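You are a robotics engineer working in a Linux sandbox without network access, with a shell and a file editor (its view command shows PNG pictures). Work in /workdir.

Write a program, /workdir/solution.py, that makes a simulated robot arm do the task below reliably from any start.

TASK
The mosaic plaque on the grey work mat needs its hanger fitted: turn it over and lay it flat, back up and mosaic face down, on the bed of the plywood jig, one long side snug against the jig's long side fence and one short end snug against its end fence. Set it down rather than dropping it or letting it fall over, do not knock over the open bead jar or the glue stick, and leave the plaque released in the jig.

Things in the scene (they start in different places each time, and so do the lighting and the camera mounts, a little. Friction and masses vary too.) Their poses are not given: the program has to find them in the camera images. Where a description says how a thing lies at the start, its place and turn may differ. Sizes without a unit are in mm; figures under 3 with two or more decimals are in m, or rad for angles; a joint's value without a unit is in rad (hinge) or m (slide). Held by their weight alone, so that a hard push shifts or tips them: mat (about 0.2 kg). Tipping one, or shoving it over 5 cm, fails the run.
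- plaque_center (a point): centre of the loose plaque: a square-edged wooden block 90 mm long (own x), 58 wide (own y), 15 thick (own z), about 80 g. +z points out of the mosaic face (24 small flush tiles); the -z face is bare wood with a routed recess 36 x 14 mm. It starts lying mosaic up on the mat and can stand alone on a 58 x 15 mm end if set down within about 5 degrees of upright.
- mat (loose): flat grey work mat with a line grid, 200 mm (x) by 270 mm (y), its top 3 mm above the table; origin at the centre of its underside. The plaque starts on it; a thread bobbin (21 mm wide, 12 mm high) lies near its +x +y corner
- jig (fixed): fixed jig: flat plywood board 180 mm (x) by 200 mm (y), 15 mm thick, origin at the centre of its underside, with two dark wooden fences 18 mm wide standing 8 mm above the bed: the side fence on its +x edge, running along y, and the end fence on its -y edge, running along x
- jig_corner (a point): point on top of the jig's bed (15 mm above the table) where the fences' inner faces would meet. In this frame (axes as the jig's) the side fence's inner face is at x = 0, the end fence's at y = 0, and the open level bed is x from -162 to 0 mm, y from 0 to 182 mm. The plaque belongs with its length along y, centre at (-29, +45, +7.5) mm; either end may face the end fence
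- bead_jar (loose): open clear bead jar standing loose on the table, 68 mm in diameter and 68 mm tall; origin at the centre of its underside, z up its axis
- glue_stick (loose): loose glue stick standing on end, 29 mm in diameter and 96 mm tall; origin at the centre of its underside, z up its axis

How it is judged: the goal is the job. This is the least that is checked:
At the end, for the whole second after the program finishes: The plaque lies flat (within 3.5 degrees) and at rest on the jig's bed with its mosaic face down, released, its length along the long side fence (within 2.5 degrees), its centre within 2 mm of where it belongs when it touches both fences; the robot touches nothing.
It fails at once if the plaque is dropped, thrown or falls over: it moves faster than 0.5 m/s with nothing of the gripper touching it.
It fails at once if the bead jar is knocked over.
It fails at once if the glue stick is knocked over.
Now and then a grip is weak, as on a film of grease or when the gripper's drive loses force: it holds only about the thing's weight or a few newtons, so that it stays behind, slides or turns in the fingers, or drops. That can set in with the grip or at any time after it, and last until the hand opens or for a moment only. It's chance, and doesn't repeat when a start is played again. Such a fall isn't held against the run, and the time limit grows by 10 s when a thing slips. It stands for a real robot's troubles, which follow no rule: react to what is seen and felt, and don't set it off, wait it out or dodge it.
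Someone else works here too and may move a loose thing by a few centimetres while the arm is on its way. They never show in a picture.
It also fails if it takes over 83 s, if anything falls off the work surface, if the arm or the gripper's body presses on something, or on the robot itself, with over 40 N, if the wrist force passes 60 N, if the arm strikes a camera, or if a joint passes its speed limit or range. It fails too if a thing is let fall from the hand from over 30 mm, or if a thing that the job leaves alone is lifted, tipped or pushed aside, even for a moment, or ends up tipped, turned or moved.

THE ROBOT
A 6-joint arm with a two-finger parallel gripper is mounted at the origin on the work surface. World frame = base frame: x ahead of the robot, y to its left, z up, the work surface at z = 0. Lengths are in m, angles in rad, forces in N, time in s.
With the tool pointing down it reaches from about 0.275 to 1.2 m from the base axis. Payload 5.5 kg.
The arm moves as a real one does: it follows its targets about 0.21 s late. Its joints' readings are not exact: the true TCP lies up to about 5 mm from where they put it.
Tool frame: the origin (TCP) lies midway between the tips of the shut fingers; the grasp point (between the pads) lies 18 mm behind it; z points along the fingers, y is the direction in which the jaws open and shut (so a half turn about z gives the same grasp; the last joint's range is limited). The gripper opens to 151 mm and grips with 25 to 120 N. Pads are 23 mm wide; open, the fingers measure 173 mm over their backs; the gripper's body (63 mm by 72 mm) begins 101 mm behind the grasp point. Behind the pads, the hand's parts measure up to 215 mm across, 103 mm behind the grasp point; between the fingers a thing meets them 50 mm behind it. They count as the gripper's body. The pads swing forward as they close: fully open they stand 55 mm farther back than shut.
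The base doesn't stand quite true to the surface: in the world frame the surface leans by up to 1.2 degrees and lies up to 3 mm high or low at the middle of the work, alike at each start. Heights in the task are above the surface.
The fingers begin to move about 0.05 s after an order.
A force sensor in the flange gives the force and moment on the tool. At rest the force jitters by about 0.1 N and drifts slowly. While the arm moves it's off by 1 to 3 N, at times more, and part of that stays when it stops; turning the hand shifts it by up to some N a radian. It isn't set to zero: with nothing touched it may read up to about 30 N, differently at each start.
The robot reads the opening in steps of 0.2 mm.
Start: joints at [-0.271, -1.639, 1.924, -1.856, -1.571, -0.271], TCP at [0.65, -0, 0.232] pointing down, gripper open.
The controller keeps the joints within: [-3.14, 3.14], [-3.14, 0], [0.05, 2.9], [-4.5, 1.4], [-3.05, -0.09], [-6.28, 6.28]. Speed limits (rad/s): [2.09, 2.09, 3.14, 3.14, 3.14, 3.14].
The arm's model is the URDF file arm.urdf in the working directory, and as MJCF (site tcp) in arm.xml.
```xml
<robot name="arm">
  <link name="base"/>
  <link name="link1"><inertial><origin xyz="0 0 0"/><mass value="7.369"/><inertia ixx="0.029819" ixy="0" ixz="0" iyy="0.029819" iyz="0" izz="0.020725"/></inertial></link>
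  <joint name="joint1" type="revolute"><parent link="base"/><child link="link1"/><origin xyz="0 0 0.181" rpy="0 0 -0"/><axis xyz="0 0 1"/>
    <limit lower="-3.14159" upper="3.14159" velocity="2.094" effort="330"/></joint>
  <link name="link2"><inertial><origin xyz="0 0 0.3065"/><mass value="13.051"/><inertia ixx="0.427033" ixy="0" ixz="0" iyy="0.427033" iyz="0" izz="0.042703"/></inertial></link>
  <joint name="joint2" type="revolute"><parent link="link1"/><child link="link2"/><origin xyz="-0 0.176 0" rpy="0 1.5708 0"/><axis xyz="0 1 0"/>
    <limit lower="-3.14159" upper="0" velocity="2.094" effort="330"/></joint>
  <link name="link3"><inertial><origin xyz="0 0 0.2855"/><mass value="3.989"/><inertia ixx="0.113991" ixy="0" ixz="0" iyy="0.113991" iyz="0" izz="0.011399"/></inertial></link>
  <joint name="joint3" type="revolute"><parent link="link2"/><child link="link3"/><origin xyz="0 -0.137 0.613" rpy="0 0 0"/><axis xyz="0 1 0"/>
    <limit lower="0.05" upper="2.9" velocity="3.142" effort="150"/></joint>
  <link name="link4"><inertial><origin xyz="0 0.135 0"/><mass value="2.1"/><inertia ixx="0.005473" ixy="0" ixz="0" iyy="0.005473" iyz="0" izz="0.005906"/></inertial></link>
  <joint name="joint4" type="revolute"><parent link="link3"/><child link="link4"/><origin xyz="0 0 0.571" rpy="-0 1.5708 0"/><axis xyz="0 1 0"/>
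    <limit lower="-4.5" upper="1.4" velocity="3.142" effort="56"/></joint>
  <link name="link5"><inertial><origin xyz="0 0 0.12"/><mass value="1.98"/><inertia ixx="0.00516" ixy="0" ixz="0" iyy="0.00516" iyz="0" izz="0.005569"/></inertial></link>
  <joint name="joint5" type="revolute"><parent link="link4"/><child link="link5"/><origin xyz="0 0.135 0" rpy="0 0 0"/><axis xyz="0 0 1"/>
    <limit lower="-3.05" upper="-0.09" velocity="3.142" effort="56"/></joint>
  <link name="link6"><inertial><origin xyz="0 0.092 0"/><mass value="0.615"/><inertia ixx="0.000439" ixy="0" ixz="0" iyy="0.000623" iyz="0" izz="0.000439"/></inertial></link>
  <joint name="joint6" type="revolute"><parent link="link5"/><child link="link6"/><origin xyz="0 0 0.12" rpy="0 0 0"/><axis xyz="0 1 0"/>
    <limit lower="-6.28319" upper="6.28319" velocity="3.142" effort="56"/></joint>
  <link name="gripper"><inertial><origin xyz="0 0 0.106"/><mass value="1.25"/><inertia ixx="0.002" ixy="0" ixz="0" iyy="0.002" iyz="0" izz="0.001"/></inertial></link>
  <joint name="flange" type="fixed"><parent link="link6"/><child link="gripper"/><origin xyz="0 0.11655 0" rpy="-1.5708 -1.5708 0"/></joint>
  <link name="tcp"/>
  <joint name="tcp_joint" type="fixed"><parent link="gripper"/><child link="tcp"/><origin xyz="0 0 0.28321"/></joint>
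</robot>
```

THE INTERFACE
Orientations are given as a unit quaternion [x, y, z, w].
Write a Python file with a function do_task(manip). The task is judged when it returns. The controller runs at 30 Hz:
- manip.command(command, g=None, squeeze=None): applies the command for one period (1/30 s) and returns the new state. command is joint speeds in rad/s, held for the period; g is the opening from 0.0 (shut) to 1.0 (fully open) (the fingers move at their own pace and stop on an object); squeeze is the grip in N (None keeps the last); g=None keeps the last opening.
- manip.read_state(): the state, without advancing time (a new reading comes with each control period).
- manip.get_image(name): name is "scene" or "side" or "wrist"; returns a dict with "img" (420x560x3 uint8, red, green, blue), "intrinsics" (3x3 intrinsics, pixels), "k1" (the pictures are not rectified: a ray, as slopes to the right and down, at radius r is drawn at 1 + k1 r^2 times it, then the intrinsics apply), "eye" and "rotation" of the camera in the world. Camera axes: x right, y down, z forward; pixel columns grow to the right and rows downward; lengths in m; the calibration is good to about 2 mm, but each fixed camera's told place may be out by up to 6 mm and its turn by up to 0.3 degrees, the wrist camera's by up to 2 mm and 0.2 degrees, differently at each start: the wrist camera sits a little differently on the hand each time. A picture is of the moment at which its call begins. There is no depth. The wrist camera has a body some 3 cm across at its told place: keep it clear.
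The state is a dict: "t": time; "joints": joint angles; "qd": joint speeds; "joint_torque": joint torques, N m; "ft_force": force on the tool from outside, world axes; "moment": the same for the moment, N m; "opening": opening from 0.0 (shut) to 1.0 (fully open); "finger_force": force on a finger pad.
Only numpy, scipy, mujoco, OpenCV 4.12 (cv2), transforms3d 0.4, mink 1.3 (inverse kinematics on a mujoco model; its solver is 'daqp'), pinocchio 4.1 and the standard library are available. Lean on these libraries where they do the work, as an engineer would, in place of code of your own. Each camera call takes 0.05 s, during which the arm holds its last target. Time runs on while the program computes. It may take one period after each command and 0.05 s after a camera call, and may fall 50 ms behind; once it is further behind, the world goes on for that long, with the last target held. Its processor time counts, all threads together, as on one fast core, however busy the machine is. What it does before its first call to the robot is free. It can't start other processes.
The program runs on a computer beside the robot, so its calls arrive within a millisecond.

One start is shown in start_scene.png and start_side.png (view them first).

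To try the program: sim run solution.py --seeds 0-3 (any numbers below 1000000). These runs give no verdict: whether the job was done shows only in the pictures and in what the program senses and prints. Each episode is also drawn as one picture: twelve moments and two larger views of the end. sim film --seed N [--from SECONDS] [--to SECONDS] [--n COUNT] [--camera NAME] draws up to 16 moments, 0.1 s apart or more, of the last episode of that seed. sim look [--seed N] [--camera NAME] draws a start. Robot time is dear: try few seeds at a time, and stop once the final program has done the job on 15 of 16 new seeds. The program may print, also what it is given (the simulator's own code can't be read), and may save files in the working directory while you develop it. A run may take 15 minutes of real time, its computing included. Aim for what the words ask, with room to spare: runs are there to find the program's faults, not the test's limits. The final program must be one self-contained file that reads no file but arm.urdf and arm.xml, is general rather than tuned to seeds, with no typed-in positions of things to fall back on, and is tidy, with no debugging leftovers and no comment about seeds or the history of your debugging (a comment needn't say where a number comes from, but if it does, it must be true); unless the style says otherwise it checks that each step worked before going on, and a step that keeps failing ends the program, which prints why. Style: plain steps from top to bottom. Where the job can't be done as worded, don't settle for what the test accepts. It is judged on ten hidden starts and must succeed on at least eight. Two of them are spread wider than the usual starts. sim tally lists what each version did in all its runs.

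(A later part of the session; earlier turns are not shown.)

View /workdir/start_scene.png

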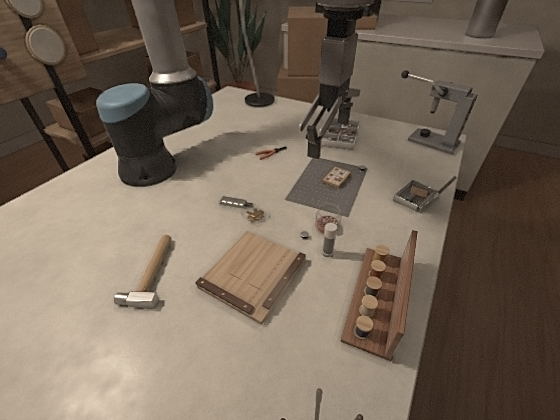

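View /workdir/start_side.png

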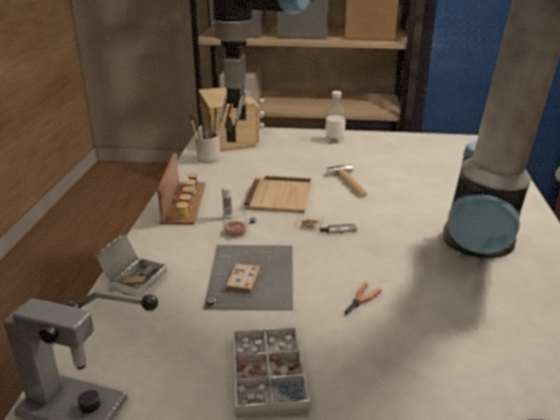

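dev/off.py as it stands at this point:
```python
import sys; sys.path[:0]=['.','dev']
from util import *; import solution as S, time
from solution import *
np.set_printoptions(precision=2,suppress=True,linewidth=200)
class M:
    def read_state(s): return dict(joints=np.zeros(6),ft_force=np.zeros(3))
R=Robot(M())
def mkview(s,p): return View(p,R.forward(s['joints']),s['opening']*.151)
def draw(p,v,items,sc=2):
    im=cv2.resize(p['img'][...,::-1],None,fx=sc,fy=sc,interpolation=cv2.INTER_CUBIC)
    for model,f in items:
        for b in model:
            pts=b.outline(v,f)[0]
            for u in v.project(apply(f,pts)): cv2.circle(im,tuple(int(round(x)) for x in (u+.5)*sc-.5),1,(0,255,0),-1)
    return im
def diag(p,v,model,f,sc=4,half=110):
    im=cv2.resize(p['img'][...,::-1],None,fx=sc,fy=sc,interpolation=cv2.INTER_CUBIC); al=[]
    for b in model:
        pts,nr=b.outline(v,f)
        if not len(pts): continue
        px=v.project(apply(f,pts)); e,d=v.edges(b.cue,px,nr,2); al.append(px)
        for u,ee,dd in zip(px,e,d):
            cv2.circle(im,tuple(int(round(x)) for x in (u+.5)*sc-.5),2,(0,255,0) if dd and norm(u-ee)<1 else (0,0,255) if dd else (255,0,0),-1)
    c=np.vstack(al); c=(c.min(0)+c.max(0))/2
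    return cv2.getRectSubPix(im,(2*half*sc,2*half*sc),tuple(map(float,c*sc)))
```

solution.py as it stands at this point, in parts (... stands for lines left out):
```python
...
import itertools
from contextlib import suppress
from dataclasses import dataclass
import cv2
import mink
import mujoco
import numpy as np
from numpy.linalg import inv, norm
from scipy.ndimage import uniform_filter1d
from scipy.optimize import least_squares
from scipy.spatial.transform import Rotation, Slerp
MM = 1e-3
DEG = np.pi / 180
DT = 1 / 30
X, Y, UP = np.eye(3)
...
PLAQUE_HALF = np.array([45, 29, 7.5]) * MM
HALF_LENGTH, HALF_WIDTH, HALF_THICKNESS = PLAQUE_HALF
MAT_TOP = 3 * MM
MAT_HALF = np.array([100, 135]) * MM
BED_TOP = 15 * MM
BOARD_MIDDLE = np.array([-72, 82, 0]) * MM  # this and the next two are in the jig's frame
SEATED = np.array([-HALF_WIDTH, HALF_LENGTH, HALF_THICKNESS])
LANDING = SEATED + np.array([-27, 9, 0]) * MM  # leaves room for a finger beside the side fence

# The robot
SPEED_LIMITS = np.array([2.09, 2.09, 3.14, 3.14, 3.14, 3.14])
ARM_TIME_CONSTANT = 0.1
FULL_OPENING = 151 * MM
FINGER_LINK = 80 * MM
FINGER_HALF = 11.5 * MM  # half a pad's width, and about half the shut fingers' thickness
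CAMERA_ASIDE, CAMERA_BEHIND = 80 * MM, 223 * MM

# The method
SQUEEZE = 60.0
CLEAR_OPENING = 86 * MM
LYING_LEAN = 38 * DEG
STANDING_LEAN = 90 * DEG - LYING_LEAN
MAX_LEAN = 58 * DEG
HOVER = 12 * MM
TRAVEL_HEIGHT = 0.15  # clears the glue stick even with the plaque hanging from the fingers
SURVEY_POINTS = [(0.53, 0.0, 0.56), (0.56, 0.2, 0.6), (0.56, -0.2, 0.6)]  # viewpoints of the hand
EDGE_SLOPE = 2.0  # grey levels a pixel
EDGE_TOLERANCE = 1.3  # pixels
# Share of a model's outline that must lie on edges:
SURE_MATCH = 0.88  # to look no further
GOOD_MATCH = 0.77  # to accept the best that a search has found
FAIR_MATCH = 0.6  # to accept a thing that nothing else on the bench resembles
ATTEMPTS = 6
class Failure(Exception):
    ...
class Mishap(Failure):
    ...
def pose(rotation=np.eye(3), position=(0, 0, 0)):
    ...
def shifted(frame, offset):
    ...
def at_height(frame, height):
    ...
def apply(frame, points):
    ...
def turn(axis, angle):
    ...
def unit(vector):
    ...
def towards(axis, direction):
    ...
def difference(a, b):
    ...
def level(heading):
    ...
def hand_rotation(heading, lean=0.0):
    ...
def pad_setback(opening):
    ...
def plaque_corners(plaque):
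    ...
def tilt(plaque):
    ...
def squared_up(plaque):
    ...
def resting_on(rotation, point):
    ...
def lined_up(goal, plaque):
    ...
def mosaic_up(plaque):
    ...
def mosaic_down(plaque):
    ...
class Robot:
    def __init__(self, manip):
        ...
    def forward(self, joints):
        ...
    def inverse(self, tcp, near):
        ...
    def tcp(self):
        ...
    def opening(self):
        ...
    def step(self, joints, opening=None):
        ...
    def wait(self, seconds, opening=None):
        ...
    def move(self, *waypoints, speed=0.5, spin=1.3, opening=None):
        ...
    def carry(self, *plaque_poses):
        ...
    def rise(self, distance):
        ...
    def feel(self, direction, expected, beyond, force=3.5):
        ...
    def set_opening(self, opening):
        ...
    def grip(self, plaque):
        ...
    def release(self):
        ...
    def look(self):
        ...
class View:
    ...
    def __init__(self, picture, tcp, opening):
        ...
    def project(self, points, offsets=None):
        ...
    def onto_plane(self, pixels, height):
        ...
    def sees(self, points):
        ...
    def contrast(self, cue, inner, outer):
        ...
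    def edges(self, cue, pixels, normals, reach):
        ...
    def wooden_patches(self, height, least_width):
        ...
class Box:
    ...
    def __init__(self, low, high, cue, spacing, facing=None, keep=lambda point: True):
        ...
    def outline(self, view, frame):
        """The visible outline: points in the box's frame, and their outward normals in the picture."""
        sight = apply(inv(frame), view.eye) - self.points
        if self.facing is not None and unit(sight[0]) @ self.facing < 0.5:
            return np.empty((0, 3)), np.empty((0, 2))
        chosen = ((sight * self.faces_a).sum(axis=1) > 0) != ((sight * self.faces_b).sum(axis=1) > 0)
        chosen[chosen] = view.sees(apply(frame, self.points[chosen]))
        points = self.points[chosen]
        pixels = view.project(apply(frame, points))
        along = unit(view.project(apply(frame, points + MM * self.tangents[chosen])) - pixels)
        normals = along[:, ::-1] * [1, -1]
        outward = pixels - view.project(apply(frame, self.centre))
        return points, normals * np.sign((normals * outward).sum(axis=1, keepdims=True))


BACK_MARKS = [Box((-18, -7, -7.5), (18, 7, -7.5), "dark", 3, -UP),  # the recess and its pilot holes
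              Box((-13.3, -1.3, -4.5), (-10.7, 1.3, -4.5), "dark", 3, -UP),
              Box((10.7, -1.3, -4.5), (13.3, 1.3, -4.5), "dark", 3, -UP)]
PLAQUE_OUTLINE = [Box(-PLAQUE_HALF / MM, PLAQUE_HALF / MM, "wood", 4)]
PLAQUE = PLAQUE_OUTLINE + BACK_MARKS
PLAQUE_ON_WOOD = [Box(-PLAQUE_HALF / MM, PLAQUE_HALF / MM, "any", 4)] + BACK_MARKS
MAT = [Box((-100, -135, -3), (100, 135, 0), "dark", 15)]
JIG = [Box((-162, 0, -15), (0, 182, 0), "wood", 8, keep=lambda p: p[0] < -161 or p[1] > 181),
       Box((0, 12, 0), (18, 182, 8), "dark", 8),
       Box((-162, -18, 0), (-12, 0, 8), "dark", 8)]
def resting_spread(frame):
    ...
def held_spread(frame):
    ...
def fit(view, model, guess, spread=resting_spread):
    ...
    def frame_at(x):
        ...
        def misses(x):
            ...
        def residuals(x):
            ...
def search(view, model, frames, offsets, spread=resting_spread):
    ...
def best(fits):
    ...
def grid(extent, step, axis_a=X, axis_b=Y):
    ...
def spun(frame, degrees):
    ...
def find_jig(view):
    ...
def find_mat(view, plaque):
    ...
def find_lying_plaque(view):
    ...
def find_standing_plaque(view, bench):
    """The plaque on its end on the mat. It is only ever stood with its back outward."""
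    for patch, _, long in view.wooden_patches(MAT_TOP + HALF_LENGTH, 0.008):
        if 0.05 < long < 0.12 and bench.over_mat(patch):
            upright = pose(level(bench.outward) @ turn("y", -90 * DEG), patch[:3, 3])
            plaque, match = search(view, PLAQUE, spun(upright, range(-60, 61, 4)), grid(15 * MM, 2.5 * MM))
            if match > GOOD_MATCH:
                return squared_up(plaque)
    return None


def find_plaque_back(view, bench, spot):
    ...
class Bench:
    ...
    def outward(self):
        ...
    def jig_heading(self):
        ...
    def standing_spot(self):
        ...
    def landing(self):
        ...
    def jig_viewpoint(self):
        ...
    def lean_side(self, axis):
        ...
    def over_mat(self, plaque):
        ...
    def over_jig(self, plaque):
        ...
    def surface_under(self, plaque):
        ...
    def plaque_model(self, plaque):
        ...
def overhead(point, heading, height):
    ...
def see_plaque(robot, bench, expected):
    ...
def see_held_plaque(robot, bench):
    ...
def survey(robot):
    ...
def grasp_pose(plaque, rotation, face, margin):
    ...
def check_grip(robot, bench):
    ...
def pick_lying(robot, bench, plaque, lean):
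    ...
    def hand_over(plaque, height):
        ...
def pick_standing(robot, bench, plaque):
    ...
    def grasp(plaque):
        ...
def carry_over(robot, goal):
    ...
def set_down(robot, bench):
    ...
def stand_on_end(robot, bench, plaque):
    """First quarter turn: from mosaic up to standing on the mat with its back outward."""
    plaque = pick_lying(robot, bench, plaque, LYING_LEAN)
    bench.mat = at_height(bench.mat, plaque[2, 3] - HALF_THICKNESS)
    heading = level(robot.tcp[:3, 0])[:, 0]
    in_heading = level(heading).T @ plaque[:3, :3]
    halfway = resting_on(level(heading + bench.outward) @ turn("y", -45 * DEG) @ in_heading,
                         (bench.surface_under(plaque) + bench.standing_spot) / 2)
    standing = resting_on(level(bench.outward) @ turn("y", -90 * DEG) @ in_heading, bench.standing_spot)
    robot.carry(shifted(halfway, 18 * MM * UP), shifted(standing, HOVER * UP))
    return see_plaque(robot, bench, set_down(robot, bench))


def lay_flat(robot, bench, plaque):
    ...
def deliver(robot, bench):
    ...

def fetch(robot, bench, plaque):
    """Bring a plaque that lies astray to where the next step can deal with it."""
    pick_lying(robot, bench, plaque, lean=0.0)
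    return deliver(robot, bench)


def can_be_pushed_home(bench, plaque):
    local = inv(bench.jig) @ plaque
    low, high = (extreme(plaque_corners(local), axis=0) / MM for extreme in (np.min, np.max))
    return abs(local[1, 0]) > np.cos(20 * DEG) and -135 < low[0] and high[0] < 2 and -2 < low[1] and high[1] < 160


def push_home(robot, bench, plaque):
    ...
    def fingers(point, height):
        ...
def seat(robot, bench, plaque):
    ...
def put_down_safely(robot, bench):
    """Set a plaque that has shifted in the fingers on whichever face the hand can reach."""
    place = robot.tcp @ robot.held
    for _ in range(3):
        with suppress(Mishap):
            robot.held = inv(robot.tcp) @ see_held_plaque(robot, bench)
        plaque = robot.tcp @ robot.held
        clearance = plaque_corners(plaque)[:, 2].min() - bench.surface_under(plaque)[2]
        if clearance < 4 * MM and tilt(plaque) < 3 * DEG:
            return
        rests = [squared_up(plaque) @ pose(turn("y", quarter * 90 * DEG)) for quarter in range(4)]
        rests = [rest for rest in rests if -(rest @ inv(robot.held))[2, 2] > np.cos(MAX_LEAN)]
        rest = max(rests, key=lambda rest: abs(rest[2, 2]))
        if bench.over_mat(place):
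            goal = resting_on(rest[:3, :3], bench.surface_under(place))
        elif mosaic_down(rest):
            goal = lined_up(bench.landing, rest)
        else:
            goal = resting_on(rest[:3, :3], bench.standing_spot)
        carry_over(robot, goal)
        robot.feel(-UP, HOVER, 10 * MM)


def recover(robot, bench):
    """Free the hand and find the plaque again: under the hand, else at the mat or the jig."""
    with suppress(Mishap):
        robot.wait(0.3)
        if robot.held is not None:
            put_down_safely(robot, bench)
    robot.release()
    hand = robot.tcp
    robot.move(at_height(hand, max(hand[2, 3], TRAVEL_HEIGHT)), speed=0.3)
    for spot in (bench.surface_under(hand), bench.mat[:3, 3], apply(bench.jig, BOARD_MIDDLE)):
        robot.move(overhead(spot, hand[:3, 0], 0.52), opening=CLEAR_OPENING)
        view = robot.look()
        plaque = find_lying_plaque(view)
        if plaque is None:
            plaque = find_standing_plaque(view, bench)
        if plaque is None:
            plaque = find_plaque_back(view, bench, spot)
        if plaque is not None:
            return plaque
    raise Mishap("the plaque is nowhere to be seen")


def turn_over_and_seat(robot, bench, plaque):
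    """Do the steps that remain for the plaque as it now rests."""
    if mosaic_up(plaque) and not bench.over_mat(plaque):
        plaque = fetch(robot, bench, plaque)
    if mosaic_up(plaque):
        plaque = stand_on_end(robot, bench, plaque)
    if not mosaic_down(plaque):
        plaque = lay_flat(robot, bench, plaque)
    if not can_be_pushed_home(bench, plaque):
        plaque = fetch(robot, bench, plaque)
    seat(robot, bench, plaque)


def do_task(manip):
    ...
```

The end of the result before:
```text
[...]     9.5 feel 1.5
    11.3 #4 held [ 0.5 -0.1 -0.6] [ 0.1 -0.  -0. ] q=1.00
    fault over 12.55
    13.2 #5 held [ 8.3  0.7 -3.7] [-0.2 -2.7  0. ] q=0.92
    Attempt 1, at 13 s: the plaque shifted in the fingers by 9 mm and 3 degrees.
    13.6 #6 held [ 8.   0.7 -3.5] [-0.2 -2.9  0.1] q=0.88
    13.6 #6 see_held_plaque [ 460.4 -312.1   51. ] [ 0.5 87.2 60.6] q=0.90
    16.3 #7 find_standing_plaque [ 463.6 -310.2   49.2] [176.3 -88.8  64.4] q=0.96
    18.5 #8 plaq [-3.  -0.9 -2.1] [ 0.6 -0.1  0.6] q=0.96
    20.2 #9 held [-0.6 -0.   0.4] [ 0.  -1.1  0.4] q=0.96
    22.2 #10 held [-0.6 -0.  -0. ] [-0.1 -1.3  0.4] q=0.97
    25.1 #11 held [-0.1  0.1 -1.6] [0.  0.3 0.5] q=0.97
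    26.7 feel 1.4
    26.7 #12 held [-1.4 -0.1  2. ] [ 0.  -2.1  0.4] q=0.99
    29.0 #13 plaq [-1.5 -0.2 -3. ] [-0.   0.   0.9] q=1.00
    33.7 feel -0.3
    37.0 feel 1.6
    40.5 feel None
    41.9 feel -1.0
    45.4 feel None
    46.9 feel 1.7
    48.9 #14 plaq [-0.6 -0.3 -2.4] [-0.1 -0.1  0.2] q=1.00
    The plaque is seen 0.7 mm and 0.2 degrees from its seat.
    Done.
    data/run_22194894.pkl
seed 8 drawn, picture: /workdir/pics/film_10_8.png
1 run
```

```bash
cd /workdir; python3 - <<'E'
import sys; sys.path[:0]=['dev']
from off import *
log,pics,fits=pickle.load(open('data/run_22184518.pkl','rb'))
for k,(c,g,s) in enumerate(log):
    if 31.5<s['t']<35.2 and k%3==0: print(round(s['t'],2),R.forward(s['joints'])[:3,3]*1e3,s['ft_force'],round(s['opening']*151,1),round(s['finger_force'],1))
mont([pics[i][2]['img'][...,::-1] for i in (11,13,14,15,17,20)],3,'data/m.png')
E
sim film --seed 7 --from 21 --to 39 --n 12 --camera side
```

View /workdir/data/m.png

```text
31.58 [463.93 136.02  -1.84] [-0.86 -8.59  0.11] 86.0 0.0
31.68 [463.93 136.02  -1.29] [-0.45 -8.48  0.3 ] 86.0 0.0
31.78 [463.86 136.03  -1.18] [-0.67 -8.4   0.47] 86.0 0.0
31.88 [463.85 136.03  -1.14] [-0.44 -8.3   0.01] 74.4 0.0
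31.98 [463.84 136.03  -1.13] [-0.77 -8.42  0.38] 58.3 0.2
32.08 [464.61 135.97  -0.55] [-0.9  -8.42 10.62] 55.7 62.8
32.18 [464.6  135.98  -0.51] [ 0.62 -8.24  6.4 ] 55.7 62.5
32.28 [463.86 136.02   0.06] [-1.23 -8.05 -1.  ] 55.7 63.4
32.38 [463.71 136.03   3.3 ] [-0.39 -8.77 -0.34] 55.7 63.4
32.48 [463.81 136.03   8.1 ] [-0.21 -7.22 -0.27] 55.7 63.4
32.58 [463.92 136.03  12.29] [-0.91 -8.39 -0.1 ] 55.7 63.4
32.68 [463.94 136.02  14.2 ] [-0.17 -8.33  0.41] 55.7 63.4
32.78 [463.88 136.02  14.67] [-0.23 -8.78 -0.08] 55.7 63.4
32.93 [463.78 136.03  14.8 ] [ 0.1  -8.33 -0.46] 55.7 63.4
33.03 [463.65 136.03  15.74] [-0.41 -7.6  -1.47] 55.7 63.4
33.13 [463.62 136.02  21.78] [-1.51 -8.77 -1.64] 55.7 63.4
33.23 [464.16 135.97  37.34] [ 0.19 -8.2  -2.65] 55.7 63.4
33.33 [465.04 136.07  63.08] [ 0.93 -9.03 -2.31] 55.7 63.4
33.43 [465.05 138.69  93.07] [  1.74 -10.43   0.53] 55.7 63.4
33.53 [462.7  148.66 117.73] [  2.17 -10.3    0.89] 55.7 63.4
33.63 [457.74 168.68 132.3 ] [ -1.33 -10.14   0.56] 55.7 63.4
33.73 [450.59 196.85 137.56] [-0.1  -8.94  1.28] 56.9 30.7
33.83 [443.05 225.8  135.63] [-1.53 -7.06  3.23] 57.9 5.4
33.93 [437.31 248.01 124.26] [-0.87 -5.99  0.24] 54.9 69.1
34.03 [434.45 260.49 102.11] [-1.09 -8.32  0.25] 54.9 69.1
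34.13 [432.86 264.92  73.82] [-1.42 -7.74  1.19] 54.9 69.1
34.23 [431.35 265.87  49.66] [-0.06 -8.58 -0.94] 54.9 69.1
34.33 [430.42 266.04  35.26] [-0.58 -8.39 -2.4 ] 54.9 69.1
34.43 [430.22 266.13  29.73] [ 0.35 -7.78 -1.18] 54.9 69.1
34.53 [430.36 266.21  28.3 ] [ 0.14 -8.55 -0.7 ] 54.9 69.1
34.68 [430.46 266.26  27.86] [-0.02 -8.28 -0.12] 54.9 69.1
34.78 [430.48 266.27  27.79] [-0.28 -8.02 -0.21] 54.9 69.1
34.88 [430.48 266.27  27.76] [-0.19 -8.15 -0.36] 54.9 69.1
35.03 [430.48 266.27  27.76] [ 0.14 -8.4  -0.53] 54.9 69.1
35.13 [430.36 266.2   28.45] [ 0.22 -9.03 -0.76] 54.9 69.1
picture: /workdir/pics/part_0_7.png
```

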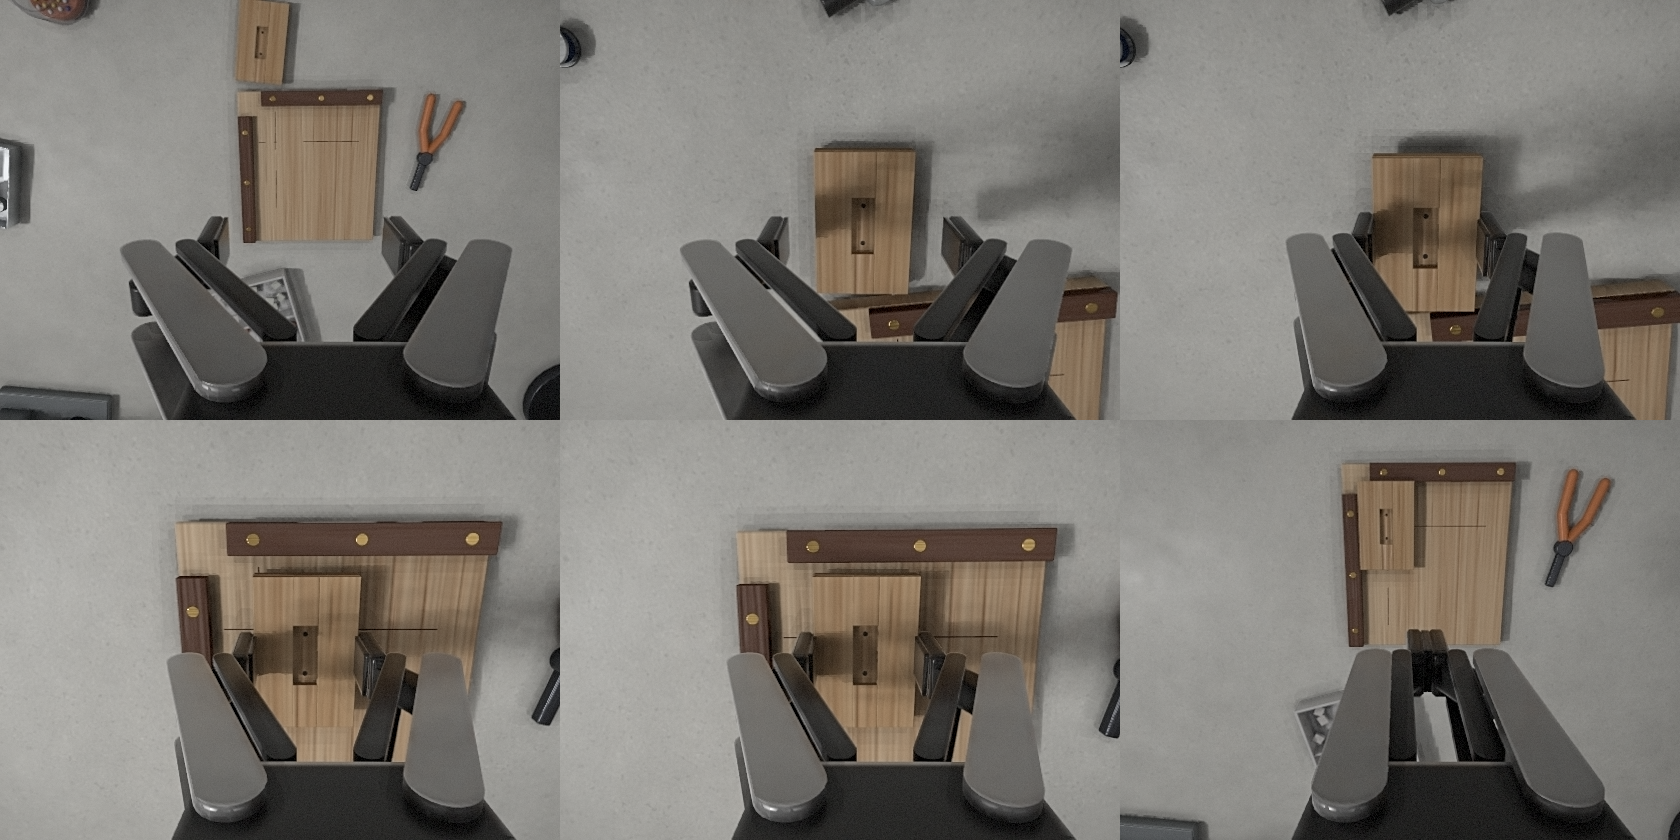

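```bash
cd /workdir; python3 - <<'E'
s=open('solution.py').read()
def rep(a,b,n=1):
    global s
    assert s.count(a)==n,(a,s.count(a))
    s=s.replace(a,b)
rep("HOVER = 12 * MM","MAX_WRIST_REACH = 0.86  # keeps the leaning wrist from the clutter round the edge of the bench\nHOVER = 20 * MM  # a plaque that has slid in the fingers still hangs clear from this height")
rep("SQUEEZE = 60.0","SQUEEZE = 45.0")
rep("CAMERA_ASIDE, CAMERA_BEHIND = 80 * MM, 223 * MM","CAMERA_ASIDE, CAMERA_BEHIND = 80 * MM, 223 * MM  # from the TCP\nWRIST_BEHIND = 0.4")
rep("shifted(halfway, 18 * MM * UP)","shifted(halfway, HOVER * UP)")
rep('''        if clearance < 4 * MM and tilt(plaque) < 3 * DEG:
            return
''','''        if clearance < 4 * MM and tilt(plaque) < 2.5 * DEG:
            robot.feel(-UP, max(clearance, 0), 3 * MM)
            return
''')
rep('''    for spot in (bench.surface_under(hand), bench.mat[:3, 3], apply(bench.jig, BOARD_MIDDLE)):
        robot.move(overhead(spot, hand[:3, 0], 0.52), opening=CLEAR_OPENING)
''','''    here, mat = bench.surface_under(hand), bench.mat[:3, 3]
    for spot in (here, (here + mat) / 2, mat, apply(bench.jig, BOARD_MIDDLE)):
        robot.move(overhead(spot, hand[:3, 0], 0.52), opening=CLEAR_OPENING)
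''')
rep("under the hand, else at the mat or the jig","under the hand, back towards the mat, or on the jig")
rep('''    if mosaic_up(plaque) and not bench.over_mat(plaque):''','''    if mosaic_up(plaque) and not can_be_stood_up(bench, plaque):''')
rep('''def can_be_pushed_home(''','''def can_be_stood_up(bench, plaque):
    wrist = plaque[:3, 3] + WRIST_BEHIND * np.sin(LYING_LEAN) * bench.lean_side(plaque[:3, 0])
    return bench.over_mat(plaque) and norm(wrist[:2]) < MAX_WRIST_REACH


def can_be_pushed_home(''')
open('solution.py','w').write(s)
E
sed -n '/^# -.* steps/,$p' solution.py; awk 'length>115' solution.py
```

```text
# ------------------------------------------------------------------- steps

def survey(robot):
    """Find the jig, the plaque and the mat from high up, then measure the jig from nearby."""
    jig = mat = None
    for point in SURVEY_POINTS:
        robot.move(pose(hand_rotation(X), point))
        view = robot.look()
        if jig is None:
            jig = find_jig(view)
        if mat is None:
            plaque = find_lying_plaque(view)
            mat = None if plaque is None else find_mat(view, plaque)
        if jig is not None and mat is not None:
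            break
    else:
        raise Mishap("found no jig" if jig is None else "found no plaque on a mat")
    bench = Bench(jig, mat)
    robot.move(bench.jig_viewpoint)
    bench.jig, match = search(robot.look(), JIG, [jig], grid(12 * MM, 2 * MM))
    if match < FAIR_MATCH:
        raise Mishap("the jig cannot be made out from nearby")
    return bench, plaque


def grasp_pose(plaque, rotation, face, margin):
    """Hand pose with the pads astride the plaque's middle, ending a margin short of one face."""
    leading_corner = plaque[:3, 3] + (HALF_THICKNESS - margin) * face
    tip = leading_corner - FINGER_HALF * np.sign(np.round(rotation[:, 0] @ face, 1)) * rotation[:, 0]
    return pose(rotation, tip + pad_setback(2 * HALF_WIDTH) * rotation[:, 2])


def check_grip(robot, bench):
    """Raise if the plaque has shifted in the fingers. A turn is measured less well face on."""
    expected = robot.tcp @ robot.held
    distance, angle = difference(expected, see_held_plaque(robot, bench))
    face_on = abs(robot.held[:3, 2] @ unit(CAMERA_ASIDE * X - CAMERA_BEHIND * UP)) > 0.8
    if distance > (6 if face_on else 4) * MM or angle > (5 if face_on else 2) * DEG:
        raise Mishap(f"the plaque shifted in the fingers by {distance / MM:.0f} mm and {angle / DEG:.0f} degrees")


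def pick_lying(robot, bench, plaque, lean):
    """Grip the lying plaque across its width and lift it; returns where it lay."""
    robot.move(overhead(plaque[:3, 3], bench.lean_side(plaque[:3, 0]), 0.38), opening=CLEAR_OPENING)
    plaque = see_plaque(robot, bench, plaque)
    heading = bench.lean_side(plaque[:3, 0])
    approach = 20 * MM

    def hand_over(plaque, height):
        rotation = hand_rotation(towards(plaque[:3, 0], heading), lean)
        return shifted(grasp_pose(plaque, rotation, -UP, 0), height * UP)

    robot.move(hand_over(plaque, 4 * approach), hand_over(plaque, approach))
    for _ in range(3):
        aimed_at, plaque = plaque, see_plaque(robot, bench, plaque)
        robot.move(hand_over(plaque, approach))
        if difference(aimed_at, plaque)[0] < 8 * MM:
            break
    else:
        raise Mishap("the plaque keeps moving")

    # Feel for the surface, then rise by what the pads will swing down as they close.
    swing = (pad_setback(CLEAR_OPENING) - pad_setback(2 * HALF_WIDTH)) * np.cos(lean)
    reached = robot.feel(-UP, approach + swing, 10 * MM)
    if reached is None or reached < approach + swing - 10 * MM:
        raise Mishap("the fingers did not come down beside the plaque")
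    robot.rise(swing + 2 * MM)
    robot.grip(plaque)
    robot.rise(16 * MM)
    check_grip(robot, bench)
    return plaque


def pick_standing(robot, bench, plaque):
    """Grip the standing plaque from behind and lift it; returns where it stood."""
    def grasp(plaque):
        return grasp_pose(plaque, hand_rotation(-plaque[:3, 2], STANDING_LEAN), plaque[:3, 2], 2.5 * MM)

    robot.set_opening(CLEAR_OPENING)
    clear = robot.tcp if robot.tcp[2, 3] > plaque[2, 3] + 0.05 else shifted(robot.tcp, 20 * MM * UP)
    robot.move(clear, pose(hand_rotation(-plaque[:3, 2]), plaque[:3, 3] + 35 * MM * UP),
               shifted(grasp(plaque), 15 * MM * UP), grasp(plaque))
    seen = see_plaque(robot, bench, plaque)
    distance, angle = difference(plaque, seen)
    if distance > 12 * MM or angle > 12 * DEG:
        raise Mishap("the standing plaque has been moved")
    if distance > 3.5 * MM or angle > 3 * DEG:
        plaque = seen
        robot.move(grasp(plaque))
    robot.grip(plaque)
    robot.rise(HOVER)
    check_grip(robot, bench)
    return plaque


def carry_over(robot, goal):
    """Carry the plaque to just above a goal, over the tall things if the way is long."""
    start = robot.tcp @ robot.held
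    far = norm(goal[:2, 3] - start[:2, 3]) > 0.12
    height = TRAVEL_HEIGHT if far else max(start[2, 3], goal[2, 3] + HOVER) + 5 * MM
    robot.carry(at_height(start, height), at_height(goal, height), shifted(goal, HOVER * UP))


def set_down(robot, bench):
    """Lower the hovering plaque until it is felt to rest, and let go; returns its pose."""
    check_grip(robot, bench)
    reached = robot.feel(-UP, HOVER, 10 * MM)
    if reached is None or reached < HOVER - 7 * MM:
        raise Mishap("the plaque did not meet the surface where it should")
    check_grip(robot, bench)
    plaque = squared_up(robot.tcp @ robot.held)
    robot.release()
    return plaque


def stand_on_end(robot, bench, plaque):
    """First quarter turn: from mosaic up to standing on the mat with its back outward."""
    plaque = pick_lying(robot, bench, plaque, LYING_LEAN)
    bench.mat = at_height(bench.mat, plaque[2, 3] - HALF_THICKNESS)
    heading = level(robot.tcp[:3, 0])[:, 0]
    in_heading = level(heading).T @ plaque[:3, :3]
    halfway = resting_on(level(heading + bench.outward) @ turn("y", -45 * DEG) @ in_heading,
                         (bench.surface_under(plaque) + bench.standing_spot) / 2)
    standing = resting_on(level(bench.outward) @ turn("y", -90 * DEG) @ in_heading, bench.standing_spot)
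    robot.carry(shifted(halfway, HOVER * UP), shifted(standing, HOVER * UP))
    return see_plaque(robot, bench, set_down(robot, bench))


def lay_flat(robot, bench, plaque):
    """Second quarter turn: from standing to lying mosaic down on the jig's bed."""
    plaque = pick_standing(robot, bench, plaque)
    roll = Rotation.from_rotvec(90 * DEG * robot.tcp[:3, 1]).as_matrix()
    rolled = pose(roll @ plaque[:3, :3], plaque[:3, 3] + HOVER * UP)
    robot.carry(rolled)
    check_grip(robot, bench)
    return deliver(robot, bench)


def deliver(robot, bench):
    """Set the gripped, level plaque down: on the jig if it is mosaic down, else on the mat."""
    plaque = robot.tcp @ robot.held
    goal = bench.landing if mosaic_down(plaque) else resting_on(level(bench.outward), bench.mat[:3, 3])
    carry_over(robot, lined_up(goal, plaque))
    plaque = set_down(robot, bench)
    robot.rise(40 * MM)
    return plaque


def fetch(robot, bench, plaque):
    """Bring a plaque that lies astray to where the next step can deal with it."""
    pick_lying(robot, bench, plaque, lean=0.0)
    return deliver(robot, bench)


def can_be_stood_up(bench, plaque):
    wrist = plaque[:3, 3] + WRIST_BEHIND * np.sin(LYING_LEAN) * bench.lean_side(plaque[:3, 0])
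    return bench.over_mat(plaque) and norm(wrist[:2]) < MAX_WRIST_REACH


def can_be_pushed_home(bench, plaque):
    local = inv(bench.jig) @ plaque
    low, high = (extreme(plaque_corners(local), axis=0) / MM for extreme in (np.min, np.max))
    return abs(local[1, 0]) > np.cos(20 * DEG) and -135 < low[0] and high[0] < 2 and -2 < low[1] and high[1] < 160


def push_home(robot, bench, plaque):
    """Push the plaque to the side fence, along it to the end fence, and to the side fence again."""
    if not can_be_pushed_home(bench, plaque):
        raise Mishap("the plaque does not lie clear on the jig's bed")
    corners = plaque_corners(inv(bench.jig) @ plaque)
    gap = 9 * MM + FINGER_HALF
    side_push = np.array([-2 * HALF_WIDTH - FINGER_HALF, HALF_LENGTH, 0])  # where the fingers end up
    end_push = np.array([-HALF_WIDTH, 2 * HALF_LENGTH + FINGER_HALF, 0])
    first_start = np.array([corners[:, 0].min() - gap, corners[:, 1].mean(), 0])
    pushes = [(first_start, X, side_push),
              (np.array([-HALF_WIDTH, corners[:, 1].max() + gap, 0]), -Y, end_push),
              (side_push - 9 * MM * X, X, side_push)]

    def fingers(point, height):
        return at_height(pose(hand_rotation(bench.jig_heading), apply(bench.jig, point)), height)

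    over, skim = 21 * MM, 4 * MM  # heights of the finger tips above the bed
    bed = bench.jig[2, 3]
    robot.move(fingers(first_start, bed + 4 * over), opening=0.0, speed=0.25)
    robot.set_opening(0.0)
    robot.move(fingers(first_start, bed + over))
    reached = robot.feel(-UP, over, 10 * MM)
    if reached is None or reached < over - 8 * MM:
        raise Mishap("the fingers did not find the jig's bed")
    bed = robot.tcp[2, 3]

    for start, direction, end in pushes:
        if start is first_start:
            robot.rise(skim)
        else:
            robot.move(fingers(start, bed + over), speed=0.2)
            if robot.feel(-UP, over - skim, 0, force=6.0) is not None:
                raise Mishap("the fingers came down on the plaque")
        expected, way = (end - start) @ direction, level(bench.jig[:3, 0]) @ direction
        reached = robot.feel(way, expected, 8 * MM, force=5.0)
        backed_off = shifted(robot.tcp, -5 * MM * way)
        robot.move(backed_off, at_height(backed_off, bed + over), speed=0.08)
        if reached is None or reached < expected - 7 * MM:
            raise Mishap("the plaque did not stop at the fence")


def seat(robot, bench, plaque):
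    """Push the plaque into the corner and look at the result; push once more if it is off."""
    robot.move(bench.jig_viewpoint)
    plaque = see_plaque(robot, bench, plaque)
    for _ in range(2):
        push_home(robot, bench, plaque)
        robot.move(bench.jig_viewpoint)
        plaque = see_plaque(robot, bench, pose(bench.landing[:3, :3], apply(bench.jig, SEATED)))
        local = inv(bench.jig) @ plaque
        miss, skew = norm((local[:3, 3] - SEATED)[:2]), np.arcsin(abs(local[0, 0]))
        print(f"The plaque is seen {miss / MM:.1f} mm and {skew / DEG:.1f} degrees from its seat.")
        if miss < 1.5 * MM and skew < 1.5 * DEG:
            return
    raise Failure("pushing does not bring the plaque into its seat")


def put_down_safely(robot, bench):
    """Set a plaque that has shifted in the fingers on whichever face the hand can reach."""
    place = robot.tcp @ robot.held
    for _ in range(3):
        with suppress(Mishap):
            robot.held = inv(robot.tcp) @ see_held_plaque(robot, bench)
        plaque = robot.tcp @ robot.held
        clearance = plaque_corners(plaque)[:, 2].min() - bench.surface_under(plaque)[2]
        if clearance < 4 * MM and tilt(plaque) < 2.5 * DEG:
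            robot.feel(-UP, max(clearance, 0), 3 * MM)
            return
        rests = [squared_up(plaque) @ pose(turn("y", quarter * 90 * DEG)) for quarter in range(4)]
        rests = [rest for rest in rests if -(rest @ inv(robot.held))[2, 2] > np.cos(MAX_LEAN)]
        rest = max(rests, key=lambda rest: abs(rest[2, 2]))
        if bench.over_mat(place):
            goal = resting_on(rest[:3, :3], bench.surface_under(place))
        elif mosaic_down(rest):
            goal = lined_up(bench.landing, rest)
        else:
            goal = resting_on(rest[:3, :3], bench.standing_spot)
        carry_over(robot, goal)
        robot.feel(-UP, HOVER, 10 * MM)


def recover(robot, bench):
    """Free the hand and find the plaque again: under the hand, back towards the mat, or on the jig."""
    with suppress(Mishap):
        robot.wait(0.3)
        if robot.held is not None:
            put_down_safely(robot, bench)
    robot.release()
    hand = robot.tcp
    robot.move(at_height(hand, max(hand[2, 3], TRAVEL_HEIGHT)), speed=0.3)
    here, mat = bench.surface_under(hand), bench.mat[:3, 3]
    for spot in (here, (here + mat) / 2, mat, apply(bench.jig, BOARD_MIDDLE)):
        robot.move(overhead(spot, hand[:3, 0], 0.52), opening=CLEAR_OPENING)
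        view = robot.look()
        plaque = find_lying_plaque(view)
        if plaque is None:
            plaque = find_standing_plaque(view, bench)
        if plaque is None:
            plaque = find_plaque_back(view, bench, spot)
        if plaque is not None:
            return plaque
    raise Mishap("the plaque is nowhere to be seen")


def turn_over_and_seat(robot, bench, plaque):
    """Do the steps that remain for the plaque as it now rests."""
    if mosaic_up(plaque) and not can_be_stood_up(bench, plaque):
        plaque = fetch(robot, bench, plaque)
    if mosaic_up(plaque):
        plaque = stand_on_end(robot, bench, plaque)
    if not mosaic_down(plaque):
        plaque = lay_flat(robot, bench, plaque)
    if not can_be_pushed_home(bench, plaque):
        plaque = fetch(robot, bench, plaque)
    seat(robot, bench, plaque)


def do_task(manip):
    robot = Robot(manip)
    try:
        bench, plaque = survey(robot)
        for attempt in range(1, ATTEMPTS + 1):
            try:
                turn_over_and_seat(robot, bench, plaque)
                print("Done.")
                return
            except Mishap as mishap:
                print(f"Attempt {attempt}, at {robot.state['t']:.0f} s: {mishap}.")
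            plaque = recover(robot, bench)
        raise Failure(f"{ATTEMPTS} attempts went wrong")
    except Failure as failure:
        print(f"Giving up: {failure}.")
                parts.append((points, normals, *view.edges(box.cue, view.project(apply(frame, points)), normals, reach)))
```

```bash
cd /workdir; python3 - <<'E'
s=open('solution.py').read()
def rep(a,b,n=1):
    global s
    assert s.count(a)==n,(a,s.count(a))
    s=s.replace(a,b)
rep("(6 if face_on else 4) * MM","(7 if face_on else 5) * MM")
rep("reached < HOVER - 7 * MM","reached < HOVER - 9 * MM")
rep("robot.feel(way, expected, 8 * MM, force=5.0)","robot.feel(way, expected, 10 * MM, force=5.0)")
rep("reached < expected - 7 * MM","reached < expected - 10 * MM")
rep("range(-60, 61, 4)","range(-76, 77, 4)")
rep('''                parts.append((points, normals, *view.edges(box.cue, view.project(apply(frame, points)), normals, reach)))
''','''                pixels = view.project(apply(frame, points))
                parts.append((points, normals, *view.edges(box.cue, pixels, normals, reach)))
''')
rep('''on whichever face the hand can reach."""
    place = robot.tcp @ robot.held
''','''on the nearest face that the hand can reach."""
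    place, touching = robot.tcp @ robot.held, False
''')
rep('''        if clearance < 4 * MM and tilt(plaque) < 2.5 * DEG:
            robot.feel(-UP, max(clearance, 0), 3 * MM)
            return
''','''        if (touching or clearance < 4 * MM) and tilt(plaque) < 2.5 * DEG:
            if not touching:
                robot.feel(-UP, max(clearance, 0), 3 * MM)
            return
''')
rep("rest = max(rests, key=lambda rest: abs(rest[2, 2]))","rest = min(rests, key=lambda rest: difference(rest, plaque)[1])")
rep("        carry_over(robot, goal)\n        robot.feel(-UP, HOVER, 10 * MM)\n","        carry_over(robot, goal)\n        touching = robot.feel(-UP, HOVER, 10 * MM) is not None\n")
rep('''"""Bring a plaque that lies astray to where the next step can deal with it."""''','''"""Move a plaque that lies awkwardly, hand upright, to where the next step can deal with it."""''')
open('solution.py','w').write(s)
E
sim run solution.py --seeds 100-107
```

```text
seed 100: ran (48.65 s, 0.47 s of it while the program computed)
  peaks (forces smoothed over 0.04 s; joint_speed as a share of its limit): {'wrist_N': 18.67, 'joint_speed': 0.53}
  printed:
    The plaque is seen 0.5 mm and 0.4 degrees from its seat.
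    Done.
seed 101: ran (49.01 s, 0.36 s of it while the program computed)
  peaks (forces smoothed over 0.04 s; joint_speed as a share of its limit): {'wrist_N': 14.06, 'joint_speed': 0.54}
  printed:
    The plaque is seen 1.2 mm and 0.0 degrees from its seat.
    Done.
seed 102: ran (47.45 s, 0.23 s of it while the program computed)
  peaks (forces smoothed over 0.04 s; joint_speed as a share of its limit): {'wrist_N': 20.33, 'joint_speed': 0.53}
  printed:
    The plaque is seen 0.2 mm and 0.1 degrees from its seat.
    Done.
seed 103: ran (48.93 s, 0.22 s of it while the program computed)
  peaks (forces smoothed over 0.04 s; joint_speed as a share of its limit): {'wrist_N': 18.45, 'joint_speed': 0.55}
  printed:
    The plaque is seen 0.7 mm and 0.1 degrees from its seat.
    Done.
seed 104: ran (68.26 s, 0.29 s of it while the program computed)
  peaks (forces smoothed over 0.04 s; joint_speed as a share of its limit): {'wrist_N': 26.57, 'joint_speed': 0.5}
  printed:
    Attempt 1, at 11 s: the plaque slipped out of the fingers.
    Attempt 2, at 21 s: the plaque slipped out of the fingers.
    The plaque is seen 0.4 mm and 0.2 degrees from its seat.
    Done.
seed 105: ran (48.36 s, 0.21 s of it while the program computed)
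  peaks (forces smoothed over 0.04 s; joint_speed as a share of its limit): {'wrist_N': 15.65, 'joint_speed': 0.55}
  printed:
    The plaque is seen 0.4 mm and 0.1 degrees from its seat.
    Done.
seed 106: ran (49.53 s, 0.47 s of it while the program computed)
  peaks (forces smoothed over 0.04 s; joint_speed as a share of its limit): {'wrist_N': 19.54, 'joint_speed': 0.48}
  printed:
    The plaque is seen 0.7 mm and 0.0 degrees from its seat.
    Done.
seed 107: ran (47.78 s, 0.2 s of it while the program computed)
  peaks (forces smoothed over 0.04 s; joint_speed as a share of its limit): {'wrist_N': 13.82, 'joint_speed': 0.54}
  printed:
    The plaque is seen 0.6 mm and 0.0 degrees from its seat.
    Done.
seed 100 drawn, picture: /workdir/pics/film_18_100.png
seed 101 drawn, picture: /workdir/pics/film_18_101.png
seed 102 drawn, picture: /workdir/pics/film_18_102.png
seed 103 drawn, picture: /workdir/pics/film_18_103.png
seed 104 drawn, picture: /workdir/pics/film_18_104.png
seed 105 drawn, picture: /workdir/pics/film_18_105.png
seed 106 drawn, picture: /workdir/pics/film_18_106.png
seed 107 drawn, picture: /workdir/pics/film_18_107.png
8 run
```

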